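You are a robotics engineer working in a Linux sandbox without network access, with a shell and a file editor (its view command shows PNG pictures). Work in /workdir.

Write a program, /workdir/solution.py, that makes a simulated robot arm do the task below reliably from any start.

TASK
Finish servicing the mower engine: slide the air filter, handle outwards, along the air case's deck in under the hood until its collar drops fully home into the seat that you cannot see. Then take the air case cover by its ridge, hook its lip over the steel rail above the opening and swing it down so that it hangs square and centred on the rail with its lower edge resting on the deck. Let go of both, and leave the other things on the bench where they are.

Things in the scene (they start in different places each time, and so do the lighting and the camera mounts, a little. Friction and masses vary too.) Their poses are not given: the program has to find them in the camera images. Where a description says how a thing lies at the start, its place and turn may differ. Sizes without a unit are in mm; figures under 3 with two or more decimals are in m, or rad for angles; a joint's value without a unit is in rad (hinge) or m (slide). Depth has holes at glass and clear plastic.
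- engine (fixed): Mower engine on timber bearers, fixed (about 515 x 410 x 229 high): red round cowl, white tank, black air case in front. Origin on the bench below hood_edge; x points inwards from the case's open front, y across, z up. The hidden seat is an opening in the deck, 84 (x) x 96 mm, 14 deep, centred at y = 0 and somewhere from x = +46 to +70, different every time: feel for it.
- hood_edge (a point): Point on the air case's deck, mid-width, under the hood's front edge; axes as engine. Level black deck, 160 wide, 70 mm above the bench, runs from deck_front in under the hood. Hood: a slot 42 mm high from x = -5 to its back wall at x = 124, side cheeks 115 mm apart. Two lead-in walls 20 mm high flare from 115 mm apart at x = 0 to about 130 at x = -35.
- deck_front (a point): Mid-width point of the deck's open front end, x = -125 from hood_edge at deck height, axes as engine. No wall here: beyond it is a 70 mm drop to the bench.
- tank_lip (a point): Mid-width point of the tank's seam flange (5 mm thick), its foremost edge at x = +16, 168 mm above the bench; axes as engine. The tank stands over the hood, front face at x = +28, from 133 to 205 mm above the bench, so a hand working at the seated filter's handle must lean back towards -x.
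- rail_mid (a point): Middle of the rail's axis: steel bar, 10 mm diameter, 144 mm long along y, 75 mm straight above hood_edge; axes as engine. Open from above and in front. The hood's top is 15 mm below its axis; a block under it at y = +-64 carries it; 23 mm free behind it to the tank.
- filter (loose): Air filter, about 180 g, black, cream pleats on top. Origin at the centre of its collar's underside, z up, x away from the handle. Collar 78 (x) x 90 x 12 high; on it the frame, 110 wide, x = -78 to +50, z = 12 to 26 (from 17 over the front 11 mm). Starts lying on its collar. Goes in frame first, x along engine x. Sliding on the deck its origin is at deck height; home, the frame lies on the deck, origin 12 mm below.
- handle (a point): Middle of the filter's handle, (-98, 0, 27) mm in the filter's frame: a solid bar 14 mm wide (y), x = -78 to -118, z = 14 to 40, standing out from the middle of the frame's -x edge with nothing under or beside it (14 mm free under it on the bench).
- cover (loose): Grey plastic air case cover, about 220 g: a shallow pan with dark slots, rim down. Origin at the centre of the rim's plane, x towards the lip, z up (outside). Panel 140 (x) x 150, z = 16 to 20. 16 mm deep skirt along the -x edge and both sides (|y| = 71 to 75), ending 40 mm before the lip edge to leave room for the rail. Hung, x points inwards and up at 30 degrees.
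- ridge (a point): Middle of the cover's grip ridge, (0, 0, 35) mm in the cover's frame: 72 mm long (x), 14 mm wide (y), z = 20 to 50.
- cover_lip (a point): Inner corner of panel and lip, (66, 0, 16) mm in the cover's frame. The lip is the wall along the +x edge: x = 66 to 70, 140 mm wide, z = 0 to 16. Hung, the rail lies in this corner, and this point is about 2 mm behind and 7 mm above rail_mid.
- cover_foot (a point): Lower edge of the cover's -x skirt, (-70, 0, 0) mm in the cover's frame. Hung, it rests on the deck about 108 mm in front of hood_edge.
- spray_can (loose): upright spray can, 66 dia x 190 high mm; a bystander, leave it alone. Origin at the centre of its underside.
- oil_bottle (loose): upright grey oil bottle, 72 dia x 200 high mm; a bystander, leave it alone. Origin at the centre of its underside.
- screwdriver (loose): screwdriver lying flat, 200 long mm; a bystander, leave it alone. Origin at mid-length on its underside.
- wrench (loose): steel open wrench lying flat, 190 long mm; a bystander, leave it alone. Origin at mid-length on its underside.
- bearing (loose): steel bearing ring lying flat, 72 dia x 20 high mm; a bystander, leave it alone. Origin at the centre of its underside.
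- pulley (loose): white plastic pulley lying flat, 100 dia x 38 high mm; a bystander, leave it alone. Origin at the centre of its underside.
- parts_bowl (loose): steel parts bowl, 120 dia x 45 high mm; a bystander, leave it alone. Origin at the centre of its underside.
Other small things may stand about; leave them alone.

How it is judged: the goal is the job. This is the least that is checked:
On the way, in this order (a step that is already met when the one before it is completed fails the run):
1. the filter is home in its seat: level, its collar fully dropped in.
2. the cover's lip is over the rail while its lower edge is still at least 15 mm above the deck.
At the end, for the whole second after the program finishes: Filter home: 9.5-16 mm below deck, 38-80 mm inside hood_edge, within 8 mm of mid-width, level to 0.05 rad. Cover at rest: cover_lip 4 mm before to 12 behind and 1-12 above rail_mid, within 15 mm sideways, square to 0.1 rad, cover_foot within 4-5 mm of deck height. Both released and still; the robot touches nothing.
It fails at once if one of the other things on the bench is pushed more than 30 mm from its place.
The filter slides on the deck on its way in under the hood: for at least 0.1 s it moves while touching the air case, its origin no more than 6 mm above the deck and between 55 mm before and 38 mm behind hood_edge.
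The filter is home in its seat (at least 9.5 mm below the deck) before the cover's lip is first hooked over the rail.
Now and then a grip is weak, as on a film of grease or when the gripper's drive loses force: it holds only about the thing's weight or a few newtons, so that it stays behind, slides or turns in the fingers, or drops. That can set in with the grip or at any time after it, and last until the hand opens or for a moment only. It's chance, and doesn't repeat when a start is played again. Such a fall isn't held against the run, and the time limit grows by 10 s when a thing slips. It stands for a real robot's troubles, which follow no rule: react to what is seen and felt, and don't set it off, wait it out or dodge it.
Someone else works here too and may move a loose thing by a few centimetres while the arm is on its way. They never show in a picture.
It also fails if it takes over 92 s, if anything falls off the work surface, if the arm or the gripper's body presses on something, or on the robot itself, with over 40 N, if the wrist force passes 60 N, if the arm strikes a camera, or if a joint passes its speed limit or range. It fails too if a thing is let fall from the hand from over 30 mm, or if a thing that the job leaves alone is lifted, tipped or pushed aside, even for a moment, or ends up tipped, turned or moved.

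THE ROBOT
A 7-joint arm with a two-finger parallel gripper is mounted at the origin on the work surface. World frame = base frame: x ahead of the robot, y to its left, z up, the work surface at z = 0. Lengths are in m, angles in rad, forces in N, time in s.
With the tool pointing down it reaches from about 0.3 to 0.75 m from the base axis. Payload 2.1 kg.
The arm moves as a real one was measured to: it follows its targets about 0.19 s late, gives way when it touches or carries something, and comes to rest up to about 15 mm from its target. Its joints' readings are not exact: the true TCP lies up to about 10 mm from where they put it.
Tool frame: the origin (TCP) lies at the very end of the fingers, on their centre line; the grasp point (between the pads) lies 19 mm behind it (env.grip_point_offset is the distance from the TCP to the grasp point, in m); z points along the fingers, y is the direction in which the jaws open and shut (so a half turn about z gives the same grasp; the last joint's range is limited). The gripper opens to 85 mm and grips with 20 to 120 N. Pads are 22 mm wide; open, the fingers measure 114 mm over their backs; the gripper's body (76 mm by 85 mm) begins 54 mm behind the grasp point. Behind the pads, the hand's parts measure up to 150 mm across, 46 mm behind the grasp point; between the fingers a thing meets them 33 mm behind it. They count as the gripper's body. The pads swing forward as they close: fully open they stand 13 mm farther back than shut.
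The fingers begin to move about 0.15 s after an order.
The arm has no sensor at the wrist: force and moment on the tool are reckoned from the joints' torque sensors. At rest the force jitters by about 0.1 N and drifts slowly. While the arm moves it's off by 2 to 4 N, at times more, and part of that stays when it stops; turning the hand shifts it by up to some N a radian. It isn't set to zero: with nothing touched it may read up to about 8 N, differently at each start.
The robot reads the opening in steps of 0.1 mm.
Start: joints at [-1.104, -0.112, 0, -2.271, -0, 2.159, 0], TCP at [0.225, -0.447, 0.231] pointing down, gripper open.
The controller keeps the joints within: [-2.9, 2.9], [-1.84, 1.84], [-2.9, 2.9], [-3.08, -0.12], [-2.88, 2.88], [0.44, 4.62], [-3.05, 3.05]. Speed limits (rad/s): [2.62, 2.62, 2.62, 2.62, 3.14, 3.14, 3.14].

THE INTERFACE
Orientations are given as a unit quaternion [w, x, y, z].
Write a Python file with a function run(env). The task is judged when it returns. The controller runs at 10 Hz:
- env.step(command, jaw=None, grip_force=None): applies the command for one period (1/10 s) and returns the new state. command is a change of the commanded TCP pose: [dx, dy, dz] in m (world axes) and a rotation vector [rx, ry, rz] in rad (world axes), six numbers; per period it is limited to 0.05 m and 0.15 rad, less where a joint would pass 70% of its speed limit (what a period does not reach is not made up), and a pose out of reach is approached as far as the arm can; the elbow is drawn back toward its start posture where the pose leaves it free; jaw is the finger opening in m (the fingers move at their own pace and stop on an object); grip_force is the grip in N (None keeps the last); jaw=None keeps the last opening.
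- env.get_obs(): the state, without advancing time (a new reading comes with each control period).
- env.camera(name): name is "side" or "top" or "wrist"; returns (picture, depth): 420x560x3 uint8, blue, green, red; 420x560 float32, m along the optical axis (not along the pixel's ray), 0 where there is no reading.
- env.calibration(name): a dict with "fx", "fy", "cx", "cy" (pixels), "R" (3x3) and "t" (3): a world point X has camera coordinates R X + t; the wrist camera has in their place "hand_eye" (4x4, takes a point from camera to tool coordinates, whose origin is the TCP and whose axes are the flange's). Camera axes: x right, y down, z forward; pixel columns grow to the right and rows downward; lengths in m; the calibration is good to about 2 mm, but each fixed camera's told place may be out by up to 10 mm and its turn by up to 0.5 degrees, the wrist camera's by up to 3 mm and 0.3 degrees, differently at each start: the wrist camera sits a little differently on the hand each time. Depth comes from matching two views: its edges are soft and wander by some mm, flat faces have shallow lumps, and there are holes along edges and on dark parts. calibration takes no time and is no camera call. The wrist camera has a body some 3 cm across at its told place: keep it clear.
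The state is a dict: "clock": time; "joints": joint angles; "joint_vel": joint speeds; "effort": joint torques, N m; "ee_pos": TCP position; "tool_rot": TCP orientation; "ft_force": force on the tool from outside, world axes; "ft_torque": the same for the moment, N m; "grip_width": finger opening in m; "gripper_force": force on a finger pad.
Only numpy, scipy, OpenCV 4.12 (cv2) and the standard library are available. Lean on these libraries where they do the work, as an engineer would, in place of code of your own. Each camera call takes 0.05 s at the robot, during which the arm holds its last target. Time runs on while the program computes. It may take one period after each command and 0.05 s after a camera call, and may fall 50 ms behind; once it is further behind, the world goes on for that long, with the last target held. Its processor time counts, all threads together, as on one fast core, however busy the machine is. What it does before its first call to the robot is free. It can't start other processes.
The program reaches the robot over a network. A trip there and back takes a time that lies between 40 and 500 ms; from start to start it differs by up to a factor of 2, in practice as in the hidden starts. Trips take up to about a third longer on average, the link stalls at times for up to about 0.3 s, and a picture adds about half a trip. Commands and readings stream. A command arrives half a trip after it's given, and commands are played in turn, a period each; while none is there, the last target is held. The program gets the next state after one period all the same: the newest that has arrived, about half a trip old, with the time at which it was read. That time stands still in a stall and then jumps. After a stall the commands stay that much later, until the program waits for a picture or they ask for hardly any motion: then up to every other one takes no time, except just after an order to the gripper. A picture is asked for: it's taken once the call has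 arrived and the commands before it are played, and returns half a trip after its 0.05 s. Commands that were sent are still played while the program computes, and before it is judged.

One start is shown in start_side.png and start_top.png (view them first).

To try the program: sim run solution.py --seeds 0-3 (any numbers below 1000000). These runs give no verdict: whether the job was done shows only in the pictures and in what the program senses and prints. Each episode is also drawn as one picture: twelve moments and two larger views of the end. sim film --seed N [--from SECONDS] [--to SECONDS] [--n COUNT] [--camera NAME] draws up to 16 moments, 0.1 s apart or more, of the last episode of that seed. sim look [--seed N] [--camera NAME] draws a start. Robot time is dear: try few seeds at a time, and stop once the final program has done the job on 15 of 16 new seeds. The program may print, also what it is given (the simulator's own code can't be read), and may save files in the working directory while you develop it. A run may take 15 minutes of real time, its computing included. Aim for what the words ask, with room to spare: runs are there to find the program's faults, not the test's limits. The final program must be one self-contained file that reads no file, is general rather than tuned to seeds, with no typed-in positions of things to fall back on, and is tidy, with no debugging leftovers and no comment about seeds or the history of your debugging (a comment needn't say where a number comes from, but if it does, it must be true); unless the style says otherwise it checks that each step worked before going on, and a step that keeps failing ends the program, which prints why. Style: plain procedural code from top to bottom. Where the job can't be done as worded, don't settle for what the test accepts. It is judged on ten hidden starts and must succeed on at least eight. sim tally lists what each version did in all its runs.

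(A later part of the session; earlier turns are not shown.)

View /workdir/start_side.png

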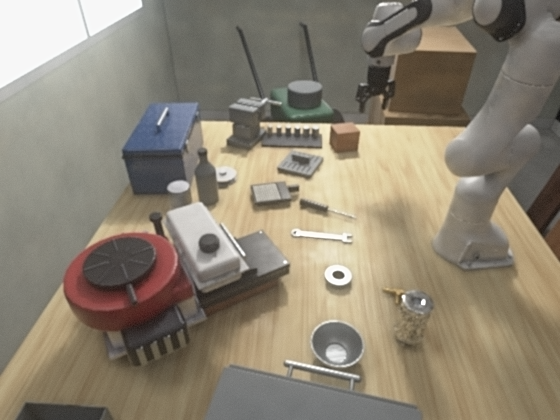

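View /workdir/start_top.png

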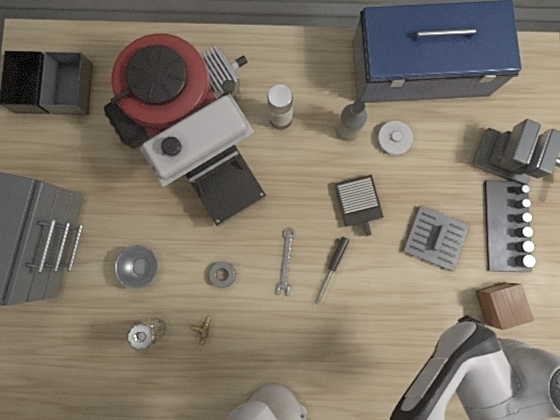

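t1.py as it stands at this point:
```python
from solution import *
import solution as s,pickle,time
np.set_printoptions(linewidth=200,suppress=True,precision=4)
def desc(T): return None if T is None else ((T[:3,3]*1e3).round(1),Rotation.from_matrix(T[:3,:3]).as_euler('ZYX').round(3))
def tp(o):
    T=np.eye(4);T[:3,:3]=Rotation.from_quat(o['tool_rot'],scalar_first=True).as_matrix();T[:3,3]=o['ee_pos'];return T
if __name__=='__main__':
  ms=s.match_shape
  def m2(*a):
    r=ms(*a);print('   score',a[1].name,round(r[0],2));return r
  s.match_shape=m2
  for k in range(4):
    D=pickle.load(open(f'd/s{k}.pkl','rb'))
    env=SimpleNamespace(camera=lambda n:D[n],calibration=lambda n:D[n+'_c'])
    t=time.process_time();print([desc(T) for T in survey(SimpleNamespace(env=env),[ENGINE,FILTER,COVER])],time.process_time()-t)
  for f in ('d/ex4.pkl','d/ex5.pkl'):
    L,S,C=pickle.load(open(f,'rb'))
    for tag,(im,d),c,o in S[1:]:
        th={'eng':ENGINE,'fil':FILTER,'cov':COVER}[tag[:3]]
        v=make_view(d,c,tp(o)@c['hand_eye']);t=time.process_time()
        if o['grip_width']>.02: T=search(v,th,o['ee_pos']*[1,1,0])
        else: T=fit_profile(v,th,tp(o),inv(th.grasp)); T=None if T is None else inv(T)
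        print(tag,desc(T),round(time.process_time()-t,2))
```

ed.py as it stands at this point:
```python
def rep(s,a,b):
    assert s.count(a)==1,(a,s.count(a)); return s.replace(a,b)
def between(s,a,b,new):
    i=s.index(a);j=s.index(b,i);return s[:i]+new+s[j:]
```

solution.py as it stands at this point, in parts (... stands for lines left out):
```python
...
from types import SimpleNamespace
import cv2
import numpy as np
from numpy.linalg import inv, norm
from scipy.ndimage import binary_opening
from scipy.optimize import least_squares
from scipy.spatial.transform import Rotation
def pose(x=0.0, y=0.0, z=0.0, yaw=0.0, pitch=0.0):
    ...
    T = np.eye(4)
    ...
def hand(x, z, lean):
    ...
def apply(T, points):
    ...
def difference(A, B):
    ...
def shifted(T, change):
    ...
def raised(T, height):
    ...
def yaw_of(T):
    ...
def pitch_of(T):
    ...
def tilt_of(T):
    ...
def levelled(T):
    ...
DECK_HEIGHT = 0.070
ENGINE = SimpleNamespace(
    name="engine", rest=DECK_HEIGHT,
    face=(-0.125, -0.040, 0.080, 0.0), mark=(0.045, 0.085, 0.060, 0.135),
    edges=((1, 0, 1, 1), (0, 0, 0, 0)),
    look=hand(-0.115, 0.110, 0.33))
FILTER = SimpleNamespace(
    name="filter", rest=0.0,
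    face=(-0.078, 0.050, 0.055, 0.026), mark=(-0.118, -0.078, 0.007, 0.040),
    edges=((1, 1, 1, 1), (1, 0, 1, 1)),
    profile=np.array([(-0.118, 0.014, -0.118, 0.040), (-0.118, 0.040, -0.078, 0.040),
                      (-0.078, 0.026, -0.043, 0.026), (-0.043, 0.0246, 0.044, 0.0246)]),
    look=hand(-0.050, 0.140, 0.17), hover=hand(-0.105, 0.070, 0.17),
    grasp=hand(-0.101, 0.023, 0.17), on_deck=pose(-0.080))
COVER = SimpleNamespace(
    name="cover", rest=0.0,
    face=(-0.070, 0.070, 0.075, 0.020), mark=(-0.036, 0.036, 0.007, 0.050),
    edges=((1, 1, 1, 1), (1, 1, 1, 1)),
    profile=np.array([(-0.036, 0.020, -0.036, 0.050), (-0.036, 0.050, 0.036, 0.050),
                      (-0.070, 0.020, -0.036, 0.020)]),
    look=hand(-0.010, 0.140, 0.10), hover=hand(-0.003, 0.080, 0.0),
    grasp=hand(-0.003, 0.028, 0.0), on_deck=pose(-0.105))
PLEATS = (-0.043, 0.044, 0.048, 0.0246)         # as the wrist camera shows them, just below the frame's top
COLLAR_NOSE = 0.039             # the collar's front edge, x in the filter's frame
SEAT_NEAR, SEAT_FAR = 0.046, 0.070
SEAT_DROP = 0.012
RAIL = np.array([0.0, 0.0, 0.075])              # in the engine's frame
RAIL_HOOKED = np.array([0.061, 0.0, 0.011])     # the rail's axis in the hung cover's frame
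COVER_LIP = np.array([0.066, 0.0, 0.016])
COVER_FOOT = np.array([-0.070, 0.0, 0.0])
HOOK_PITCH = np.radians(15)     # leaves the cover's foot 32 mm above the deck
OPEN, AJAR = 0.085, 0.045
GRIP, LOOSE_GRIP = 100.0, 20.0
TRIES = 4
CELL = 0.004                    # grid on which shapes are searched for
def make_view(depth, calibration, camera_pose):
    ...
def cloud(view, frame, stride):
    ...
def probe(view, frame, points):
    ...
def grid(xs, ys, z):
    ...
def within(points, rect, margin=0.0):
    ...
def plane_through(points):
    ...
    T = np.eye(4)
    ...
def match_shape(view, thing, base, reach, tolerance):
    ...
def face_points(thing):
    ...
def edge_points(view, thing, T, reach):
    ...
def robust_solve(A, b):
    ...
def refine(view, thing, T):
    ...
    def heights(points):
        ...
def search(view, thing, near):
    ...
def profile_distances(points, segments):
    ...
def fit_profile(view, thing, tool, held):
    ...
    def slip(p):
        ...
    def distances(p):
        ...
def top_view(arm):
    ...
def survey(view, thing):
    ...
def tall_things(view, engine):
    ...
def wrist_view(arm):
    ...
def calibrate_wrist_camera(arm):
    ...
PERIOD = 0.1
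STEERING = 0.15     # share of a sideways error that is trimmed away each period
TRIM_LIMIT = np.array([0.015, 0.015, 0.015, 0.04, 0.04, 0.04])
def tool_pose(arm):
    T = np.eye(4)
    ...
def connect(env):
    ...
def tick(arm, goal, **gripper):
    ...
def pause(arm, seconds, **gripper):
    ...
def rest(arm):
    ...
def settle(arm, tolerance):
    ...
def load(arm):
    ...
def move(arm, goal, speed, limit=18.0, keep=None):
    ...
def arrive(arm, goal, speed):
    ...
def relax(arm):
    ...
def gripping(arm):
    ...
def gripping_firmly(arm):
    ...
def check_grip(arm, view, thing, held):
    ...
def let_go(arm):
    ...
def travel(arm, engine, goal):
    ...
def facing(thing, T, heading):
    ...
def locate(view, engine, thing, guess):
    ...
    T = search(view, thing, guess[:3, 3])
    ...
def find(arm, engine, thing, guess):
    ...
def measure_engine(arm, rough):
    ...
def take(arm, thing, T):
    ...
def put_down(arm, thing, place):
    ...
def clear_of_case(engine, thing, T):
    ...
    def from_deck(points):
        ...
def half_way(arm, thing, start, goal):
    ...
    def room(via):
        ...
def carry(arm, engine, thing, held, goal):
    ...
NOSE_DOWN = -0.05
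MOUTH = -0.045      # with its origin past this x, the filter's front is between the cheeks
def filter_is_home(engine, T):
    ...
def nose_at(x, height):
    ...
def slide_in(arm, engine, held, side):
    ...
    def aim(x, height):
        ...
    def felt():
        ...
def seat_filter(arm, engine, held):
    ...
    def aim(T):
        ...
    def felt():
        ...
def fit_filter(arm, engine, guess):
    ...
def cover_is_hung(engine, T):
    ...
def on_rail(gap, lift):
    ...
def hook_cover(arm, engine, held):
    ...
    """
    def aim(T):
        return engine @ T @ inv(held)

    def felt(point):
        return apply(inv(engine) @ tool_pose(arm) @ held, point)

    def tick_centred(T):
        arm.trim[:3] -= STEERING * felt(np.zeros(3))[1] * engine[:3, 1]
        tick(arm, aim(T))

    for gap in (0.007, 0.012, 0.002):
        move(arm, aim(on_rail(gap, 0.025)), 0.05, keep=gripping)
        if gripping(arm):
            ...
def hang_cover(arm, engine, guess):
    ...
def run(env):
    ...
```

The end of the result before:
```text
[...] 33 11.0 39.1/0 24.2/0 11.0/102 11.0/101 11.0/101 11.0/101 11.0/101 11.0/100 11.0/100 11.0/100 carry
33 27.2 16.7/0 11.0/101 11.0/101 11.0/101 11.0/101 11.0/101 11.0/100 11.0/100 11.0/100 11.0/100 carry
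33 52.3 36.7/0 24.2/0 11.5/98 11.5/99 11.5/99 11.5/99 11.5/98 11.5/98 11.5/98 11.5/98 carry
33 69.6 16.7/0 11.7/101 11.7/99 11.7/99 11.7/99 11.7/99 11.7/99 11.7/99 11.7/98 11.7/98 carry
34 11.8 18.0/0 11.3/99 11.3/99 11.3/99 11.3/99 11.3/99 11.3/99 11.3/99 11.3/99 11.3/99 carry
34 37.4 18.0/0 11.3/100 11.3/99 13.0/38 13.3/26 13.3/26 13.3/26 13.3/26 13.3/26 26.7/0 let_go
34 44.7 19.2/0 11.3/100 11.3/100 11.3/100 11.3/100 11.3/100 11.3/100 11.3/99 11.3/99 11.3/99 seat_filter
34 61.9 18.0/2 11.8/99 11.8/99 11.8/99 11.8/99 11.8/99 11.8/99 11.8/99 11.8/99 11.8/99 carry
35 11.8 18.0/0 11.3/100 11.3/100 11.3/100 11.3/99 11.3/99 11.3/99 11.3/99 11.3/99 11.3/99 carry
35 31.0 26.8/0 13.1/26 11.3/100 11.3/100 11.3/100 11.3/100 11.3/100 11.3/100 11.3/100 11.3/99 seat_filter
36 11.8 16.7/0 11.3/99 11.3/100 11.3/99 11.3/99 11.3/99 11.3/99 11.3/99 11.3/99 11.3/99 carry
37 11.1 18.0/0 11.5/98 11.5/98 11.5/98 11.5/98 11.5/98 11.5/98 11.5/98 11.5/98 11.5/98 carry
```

```bash
cd /workdir && cat > hk.py <<'E'
from t1 import *
np.set_printoptions(linewidth=250,suppress=True,precision=1)
for k in range(3,38):
    try: L,S,ev,HE=pickle.load(open(f'd/r{k}.pkl','rb'))
    except Exception as e: continue
    for n,i,a in ev:
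        if n!='hook_cover': continue
        E,H=a[:2];rows=[]
        for j in range(i,len(L)-1):
            tag,c,kk,o,trim,_=L[j]
            if tag!=n: break
            M=inv(E)@tp(o)@H
            rows.append([M[1,3]*1e3,(trim[:3]@E[:3,1])*1e3,pitch_of(M)])
        r=np.array(rows)
        if len(r)<45: continue
        r=r[-42:]
        print(k,'yaw %.2f'%yaw_of(E),E[:2,3]*1e3,'y',r[::4,0],r[-1,0].round(1),' dtrim',r[::8,1]-r[0,1])
E
python3 hk.py
```

```text
9 yaw 0.50 [672.3 224.8] y [ 0.6  0.6 -0.1 -0.2 -0.4 -0.5 -1.1 -2.1 -1.2  0.1  0.2] 0.3  dtrim [0. 0. 0. 0. 0. 0.]
10 yaw 0.50 [717.  117.7] y [-1.1 -1.3 -3.4 -4.5 -6.3 -6.6 -6.5 -5.8 -5.3 -4.8 -4.8] -4.8  dtrim [0. 0. 0. 0. 0. 0.]
11 yaw 0.57 [669.2  96.3] y [-1.1 -1.2 -3.1 -4.6 -5.9 -6.2 -6.2 -5.7 -5.  -4.6 -4.7] -4.7  dtrim [0. 0. 0. 0. 0. 0.]
12 yaw 0.68 [686.3 128.5] y [-1.1 -1.2 -1.7 -4.1 -5.8 -6.1 -6.1 -5.7 -5.3 -4.4 -4.6] -4.6  dtrim [0. 0. 0. 0. 0. 0.]
13 yaw 0.60 [696.7 103.8] y [-0.5 -0.5 -0.5 -1.2 -2.9 -3.3 -3.3 -2.6 -1.9  2.4  4.2] 4.2  dtrim [0.  0.4 2.  3.4 6.7 7.3]
14 yaw 0.55 [575.6 201. ] y [ 0.4  0.2 -0.2 -1.6 -1.3 -0.7 -0.6  0.2  0.9  0.9  0.1] 0.1  dtrim [ 0.  -0.   1.4  1.7  1.6  1. ]
14 yaw 0.55 [575.6 201. ] y [ 0.6  0.6  0.2 -0.8 -1.8 -2.  -2.  -1.1  1.4  2.3  2.1] 2.1  dtrim [ 0.  -0.5  0.4  1.3  2.6  1.4]
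15 yaw 0.76 [602.6 128.2] y [-0.1 -0.3 -1.3 -4.  -3.  -1.5 -1.5 -1.2 -0.9 -0.5 -0.5] -0.5  dtrim [0.  0.4 4.1 4.8 6.3 6.8]
16 yaw 0.76 [656.6 225.3] y [-0.  -0.3 -0.5 -2.7 -2.3 -2.3 -2.2 -1.7  0.3  1.   1.1] 1.1  dtrim [0.  0.2 2.7 3.7 5.5 5.1]
17 yaw 0.52 [639.9 229. ] y [-0.2 -0.5 -0.6 -0.7 -1.6 -2.5 -2.5 -1.7 -0.6  0.7  1.2] 1.2  dtrim [0.  0.4 1.3 2.4 4.6 4.6]
22 yaw 0.60 [633.  144.8] y [ 0.5  0.5 -1.1 -2.8 -3.1 -3.1 -3.1 -2.5 -0.2  5.7  6.5] 6.5  dtrim [ 0.  -0.3  2.7  4.1  7.   5.6]
23 yaw 0.60 [651.6 201.8] y [ 0.6  0.1 -1.7 -2.2 -2.1 -1.9 -1.9 -1.2  0.5  4.5  5.4] 5.4  dtrim [0.  0.1 2.  3.4 4.9 4.5]
24 yaw 0.48 [693.7 111.8] y [-0.6 -1.3 -1.6 -1.7 -1.8 -2.1 -2.1 -1.5 -0.7  2.1  2.5] 2.5  dtrim [0.  0.  2.1 3.  4.9 4.8]
25 yaw 0.79 [662.6 153.9] y [ 1.4 -0.  -0.2 -3.  -3.9 -4.  -3.9 -3.4 -2.5  2.9  4.8] 4.8  dtrim [0.  0.  2.8 4.5 8.6 9.2]
26 yaw 0.49 [679.6 188.4] y [ 1.   1.  -0.2 -0.9 -1.3 -1.3 -1.3 -0.6  0.2  2.6  3.2] 3.3  dtrim [ 0.  -0.6  0.4  1.   1.8  1.2]
27 yaw 0.48 [582.9 284. ] y [-0.2 -0.3 -0.3 -0.3 -0.3 -0.2 -0.2  0.4  1.   0.9  0.7] 0.7  dtrim [ 0.   0.3  0.6  0.7  0.3 -0.3]
32 yaw 0.71 [655.8  93.8] y [ 1.3  1.7  1.2 -1.5 -2.4 -2.4 -2.4 -1.6  0.1  2.4  3.4] 3.4  dtrim [ 0.  -0.4  0.7  1.8  3.6  3.1]
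33 yaw 0.51 [616.3 239.9] y [-0.2 -0.4 -0.4 -0.8 -2.  -2.  -2.  -1.3 -0.2  1.3  1.7] 1.7  dtrim [0.  0.3 1.5 2.4 4.  3.7]
34 yaw 0.69 [620.   99.9] y [-0.4 -0.4 -1.7 -3.2 -4.  -3.9 -3.9 -3.5 -1.7  4.7  7.4] 7.4  dtrim [0.  0.4 4.1 5.8 9.9 9.7]
```

```bash
cd /workdir && python3 - <<'E'
from ed import *
s=open('solution.py').read()
s=rep(s,'''    def tick_centred(T):
        arm.trim[:3] -= STEERING * felt''','''    def tick_centred(T):        # gently: friction on the rail holds the cover while the trim builds up
        arm.trim[:3] -= STEERING / 3 * felt''')
open('solution.py','w').write(s)
E
md5sum solution.py; sim run solution.py --seeds 300-303
```

```text
b93736645ccbc7b67347ee1eb1d29619  solution.py
seed 300: ran (50.64 s, 0.74 s of it while the program computed)
  peaks (forces smoothed over 0.04 s; joint_speed as a share of its limit): {'wrist_N': 12.22, 'joint_speed': 0.32}; upsets: ['filter was moved 15 mm at 5.6 s']
  printed:
    the filter is home, 66 mm under the hood and 11.9 mm below the deck
    the cover hangs with its lip 1.6 mm behind, 6.7 mm above and -0.0 mm left of mid-rail
seed 301: ran (51.93 s, 0.67 s of it while the program computed)
  peaks (forces smoothed over 0.04 s; joint_speed as a share of its limit): {'wrist_N': 11.89, 'joint_speed': 0.29}; upsets: ['filter was moved 23 mm at 6.0 s']
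  printed:
    the filter is home, 70 mm under the hood and 12.0 mm below the deck
    the cover hangs with its lip 1.2 mm behind, 7.0 mm above and -2.1 mm left of mid-rail
seed 302: ran (52.08 s, 0.78 s of it while the program computed)
  peaks (forces smoothed over 0.04 s; joint_speed as a share of its limit): {'wrist_N': 13.7, 'joint_speed': 0.38}; upsets: ['filter was moved 35 mm at 6.7 s']
  printed:
    the filter is home, 54 mm under the hood and 12.0 mm below the deck
    the cover hangs with its lip 1.7 mm behind, 7.1 mm above and 1.7 mm left of mid-rail
seed 303: ran (51.34 s, 0.67 s of it while the program computed)
  peaks (forces smoothed over 0.04 s; joint_speed as a share of its limit): {'wrist_N': 13.19, 'joint_speed': 0.36}
  printed:
    the filter is home, 68 mm under the hood and 11.9 mm below the deck
    the cover hangs with its lip 1.4 mm behind, 6.8 mm above and -0.3 mm left of mid-rail
seed 300 drawn, picture: /workdir/pics/film_55_300.png
seed 301 drawn, picture: /workdir/pics/film_55_301.png
seed 302 drawn, picture: /workdir/pics/film_55_302.png
seed 303 drawn, picture: /workdir/pics/film_55_303.png
4 run
```

```bash
cd /workdir && sim run solution.py --seeds 304-309
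```

```text
seed 304: ran (48.86 s, 1.03 s of it while the program computed)
  peaks (forces smoothed over 0.04 s; joint_speed as a share of its limit): {'wrist_N': 13.1, 'joint_speed': 0.41}
  printed:
    the filter is home, 54 mm under the hood and 12.1 mm below the deck
    the cover hangs with its lip 1.6 mm behind, 6.9 mm above and 2.2 mm left of mid-rail
seed 305: ran (52.83 s, 1.11 s of it while the program computed)
  peaks (forces smoothed over 0.04 s; joint_speed as a share of its limit): {'wrist_N': 16.12, 'joint_speed': 0.35}; upsets: ['filter was moved 32 mm at 2.9 s']
  printed:
    the filter is home, 51 mm under the hood and 11.5 mm below the deck
    the cover hangs with its lip 1.2 mm behind, 7.2 mm above and -2.1 mm left of mid-rail
seed 306: ran (53.48 s, 1.09 s of it while the program computed)
  peaks (forces smoothed over 0.04 s; joint_speed as a share of its limit): {'wrist_N': 15.07, 'joint_speed': 0.39}; upsets: ['filter was moved 31 mm at 3.4 s']
  printed:
    the filter is home, 72 mm under the hood and 11.8 mm below the deck
    the cover hangs with its lip 1.5 mm behind, 6.8 mm above and 0.8 mm left of mid-rail
seed 307: ran (53.71 s, 0.92 s of it while the program computed)
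  peaks (forces smoothed over 0.04 s; joint_speed as a share of its limit): {'wrist_N': 12.76, 'joint_speed': 0.29}
  printed:
    the filter is home, 54 mm under the hood and 12.1 mm below the deck
    the cover hangs with its lip 1.1 mm behind, 6.8 mm above and -1.3 mm left of mid-rail
seed 308: ran (49.48 s, 0.86 s of it while the program computed)
  peaks (forces smoothed over 0.04 s; joint_speed as a share of its limit): {'wrist_N': 14.06, 'joint_speed': 0.49}; upsets: ['filter was moved 21 mm at 2.0 s']
  printed:
    the filter is home, 55 mm under the hood and 12.0 mm below the deck
    the cover hangs with its lip 1.3 mm behind, 6.9 mm above and 3.8 mm left of mid-rail
seed 309: ran (47.97 s, 0.88 s of it while the program computed)
  peaks (forces smoothed over 0.04 s; joint_speed as a share of its limit): {'wrist_N': 12.93, 'joint_speed': 0.33}
  printed:
    the filter is home, 54 mm under the hood and 11.8 mm below the deck
    the cover hangs with its lip 1.5 mm behind, 6.9 mm above and -1.7 mm left of mid-rail
seed 304 drawn, picture: /workdir/pics/film_61_304.png
seed 305 drawn, picture: /workdir/pics/film_61_305.png
seed 306 drawn, picture: /workdir/pics/film_61_306.png
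seed 307 drawn, picture: /workdir/pics/film_61_307.png
seed 308 drawn, picture: /workdir/pics/film_61_308.png
seed 309 drawn, picture: /workdir/pics/film_61_309.png
6 run
```

```bash
cd /workdir && sim run solution.py --seeds 310-315; sim tally | tail -8
```

```text
seed 310: ran (49.44 s, 0.85 s of it while the program computed)
  peaks (forces smoothed over 0.04 s; joint_speed as a share of its limit): {'wrist_N': 12.86, 'joint_speed': 0.3}
  printed:
    the filter is home, 55 mm under the hood and 12.0 mm below the deck
    the cover hangs with its lip 1.7 mm behind, 6.7 mm above and -0.6 mm left of mid-rail
seed 311: ran (59.26 s, 0.82 s of it while the program computed)
  peaks (forces smoothed over 0.04 s; joint_speed as a share of its limit): {'wrist_N': 11.96, 'joint_speed': 0.48}
  printed:
    no good grip on the filter
    the filter is home, 52 mm under the hood and 11.9 mm below the deck
    the cover hangs with its lip 1.1 mm behind, 6.8 mm above and 1.6 mm left of mid-rail
seed 312: ran (51.46 s, 0.84 s of it while the program computed)
  peaks (forces smoothed over 0.04 s; joint_speed as a share of its limit): {'wrist_N': 12.8, 'joint_speed': 0.33}; upsets: ['filter was moved 31 mm at 6.1 s']
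  printed:
    the filter is home, 62 mm under the hood and 12.0 mm below the deck
    the cover hangs with its lip 1.6 mm behind, 6.9 mm above and 1.6 mm left of mid-rail
seed 313: ran (66.49 s, 0.96 s of it while the program computed)
  peaks (forces smoothed over 0.04 s; joint_speed as a share of its limit): {'wrist_N': 11.22, 'joint_speed': 0.34}; upsets: ['filter was moved 16 mm at 2.6 s']
  printed:
    the filter is home, 63 mm under the hood and 11.9 mm below the deck
    the cover is slipping
    the cover hangs with its lip 1.2 mm behind, 6.7 mm above and -1.2 mm left of mid-rail
seed 314: ran (49.03 s, 0.59 s of it while the program computed)
  peaks (forces smoothed over 0.04 s; joint_speed as a share of its limit): {'wrist_N': 12.15, 'joint_speed': 0.3}; upsets: ['filter was moved 18 mm at 5.7 s']
  printed:
    the filter is home, 52 mm under the hood and 12.0 mm below the deck
    the cover hangs with its lip 1.2 mm behind, 6.8 mm above and -3.1 mm left of mid-rail
seed 315: ran (49.76 s, 0.72 s of it while the program computed)
  peaks (forces smoothed over 0.04 s; joint_speed as a share of its limit): {'wrist_N': 13.28, 'joint_speed': 0.32}
  printed:
    the filter is home, 73 mm under the hood and 12.0 mm below the deck
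    the cover hangs with its lip 1.6 mm behind, 6.8 mm above and -2.1 mm left of mid-rail
seed 310 drawn, picture: /workdir/pics/film_67_310.png
seed 311 drawn, picture: /workdir/pics/film_67_311.png
seed 312 drawn, picture: /workdir/pics/film_67_312.png
seed 313 drawn, picture: /workdir/pics/film_67_313.png
seed 314 drawn, picture: /workdir/pics/film_67_314.png
seed 315 drawn, picture: /workdir/pics/film_67_315.png
6 run
version 24, solution.py: 4 runs, on seeds 100-103; peak wrist force 17 N, highest fall 1 mm, largest shift of a thing to be left alone 0 mm
version 25, dev.py: 1 runs, on seeds 101; peak wrist force 17 N, highest fall 0 mm, largest shift of a thing to be left alone 0 mm
version 26, devb.py: 1 runs, on seeds 101; peak wrist force 14 N, highest fall 0 mm, largest shift of a thing to be left alone 0 mm
version 27, devb.py: 1 runs, on seeds 101; peak wrist force 0 N, highest fall 0 mm, largest shift of a thing to be left alone 0 mm
version 28, devb.py: 1 runs, on seeds 101; peak wrist force 13 N, highest fall 0 mm, largest shift of a thing to be left alone 0 mm
version 29, devb.py: 1 runs, on seeds 24; peak wrist force 15 N, highest fall 0 mm, largest shift of a thing to be left alone 0 mm
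version 30, solution.py: 8 runs, on seeds 200-207; peak wrist force 18 N, highest fall 1 mm, largest shift of a thing to be left alone 0 mm
version 31, solution.py as it stands: 16 runs, on seeds 300-315; peak wrist force 16 N, highest fall 1 mm, largest shift of a thing to be left alone 0 mm
```

View /workdir/pics/film_67_313.png

```bash
cd /workdir && python3 - <<'E'
import cv2,glob,numpy as np
ims=[]
for s in range(300,316):
    im=cv2.imread(sorted(glob.glob(f'pics/film_*_{s}.png'))[-1])[675:,:600]
    im=cv2.resize(im,(320,240));cv2.putText(im,str(s),(250,20),0,.7,(0,0,255),2);ims.append(im)
cv2.imwrite('m.png',np.vstack([np.hstack(ims[i:i+4]) for i in range(0,16,4)]))
E
md5sum solution.py; sim tally | head -20; grep -n -i "seed\|debug\|open(" solution.py
```

View /workdir/m.png

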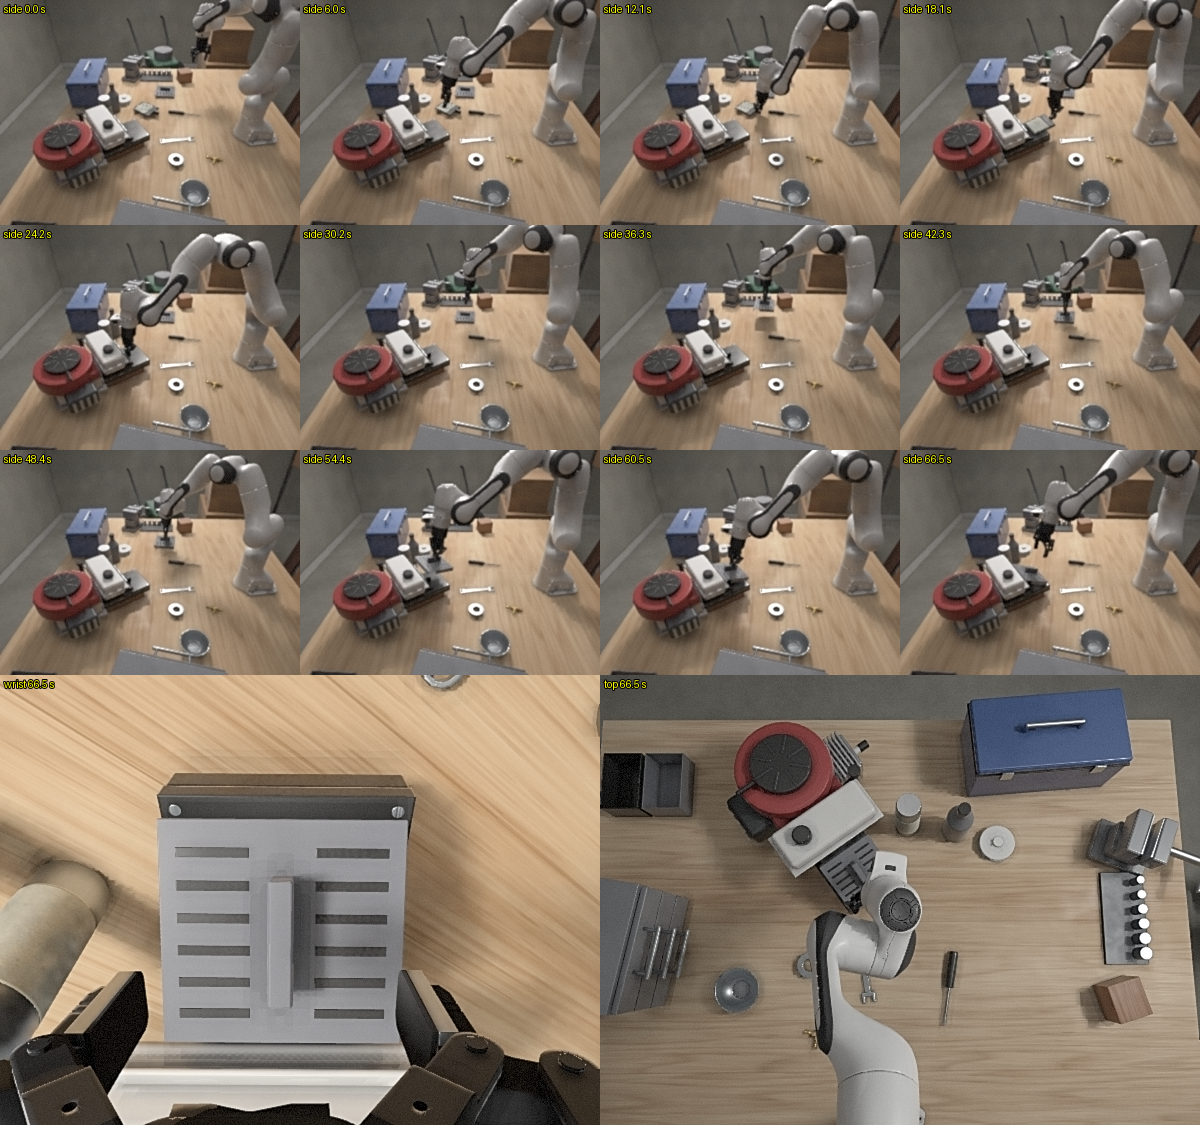

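```text
b93736645ccbc7b67347ee1eb1d29619  solution.py
versions 1-19: 30 runs
version 20, devb.py: 1 runs, on seeds 21; peak wrist force 15 N, highest fall 0 mm, largest shift of a thing to be left alone 0 mm
version 21, devs_22.py: 1 runs, on seeds 22; peak wrist force 32 N, highest fall 1 mm, largest shift of a thing to be left alone 0 mm
version 22, devs_22.py: 1 runs, on seeds 22; peak wrist force 14 N, highest fall 0 mm, largest shift of a thing to be left alone 0 mm
version 23, devs_23.py: 1 runs, on seeds 23; peak wrist force 14 N, highest fall 1 mm, largest shift of a thing to be left alone 0 mm
version 24, solution.py: 4 runs, on seeds 100-103; peak wrist force 17 N, highest fall 1 mm, largest shift of a thing to be left alone 0 mm
version 25, dev.py: 1 runs, on seeds 101; peak wrist force 17 N, highest fall 0 mm, largest shift of a thing to be left alone 0 mm
version 26, devb.py: 1 runs, on seeds 101; peak wrist force 14 N, highest fall 0 mm, largest shift of a thing to be left alone 0 mm
version 27, devb.py: 1 runs, on seeds 101; peak wrist force 0 N, highest fall 0 mm, largest shift of a thing to be left alone 0 mm
version 28, devb.py: 1 runs, on seeds 101; peak wrist force 13 N, highest fall 0 mm, largest shift of a thing to be left alone 0 mm
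version 29, devb.py: 1 runs, on seeds 24; peak wrist force 15 N, highest fall 0 mm, largest shift of a thing to be left alone 0 mm
version 30, solution.py: 8 runs, on seeds 200-207; peak wrist force 18 N, highest fall 1 mm, largest shift of a thing to be left alone 0 mm
version 31, solution.py as it stands: 16 runs, on seeds 300-315; peak wrist force 16 N, highest fall 1 mm, largest shift of a thing to be left alone 0 mm
```

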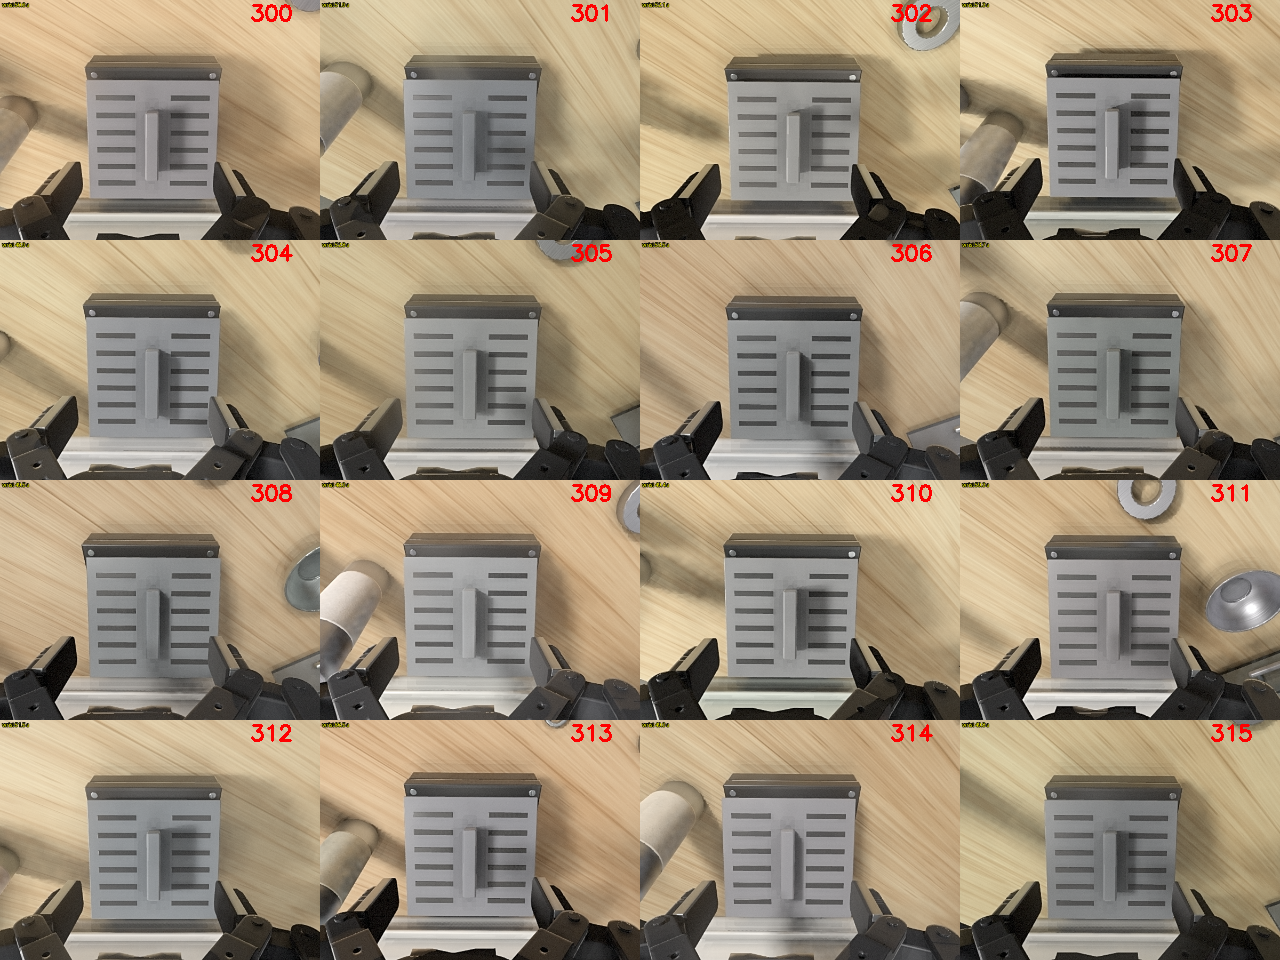

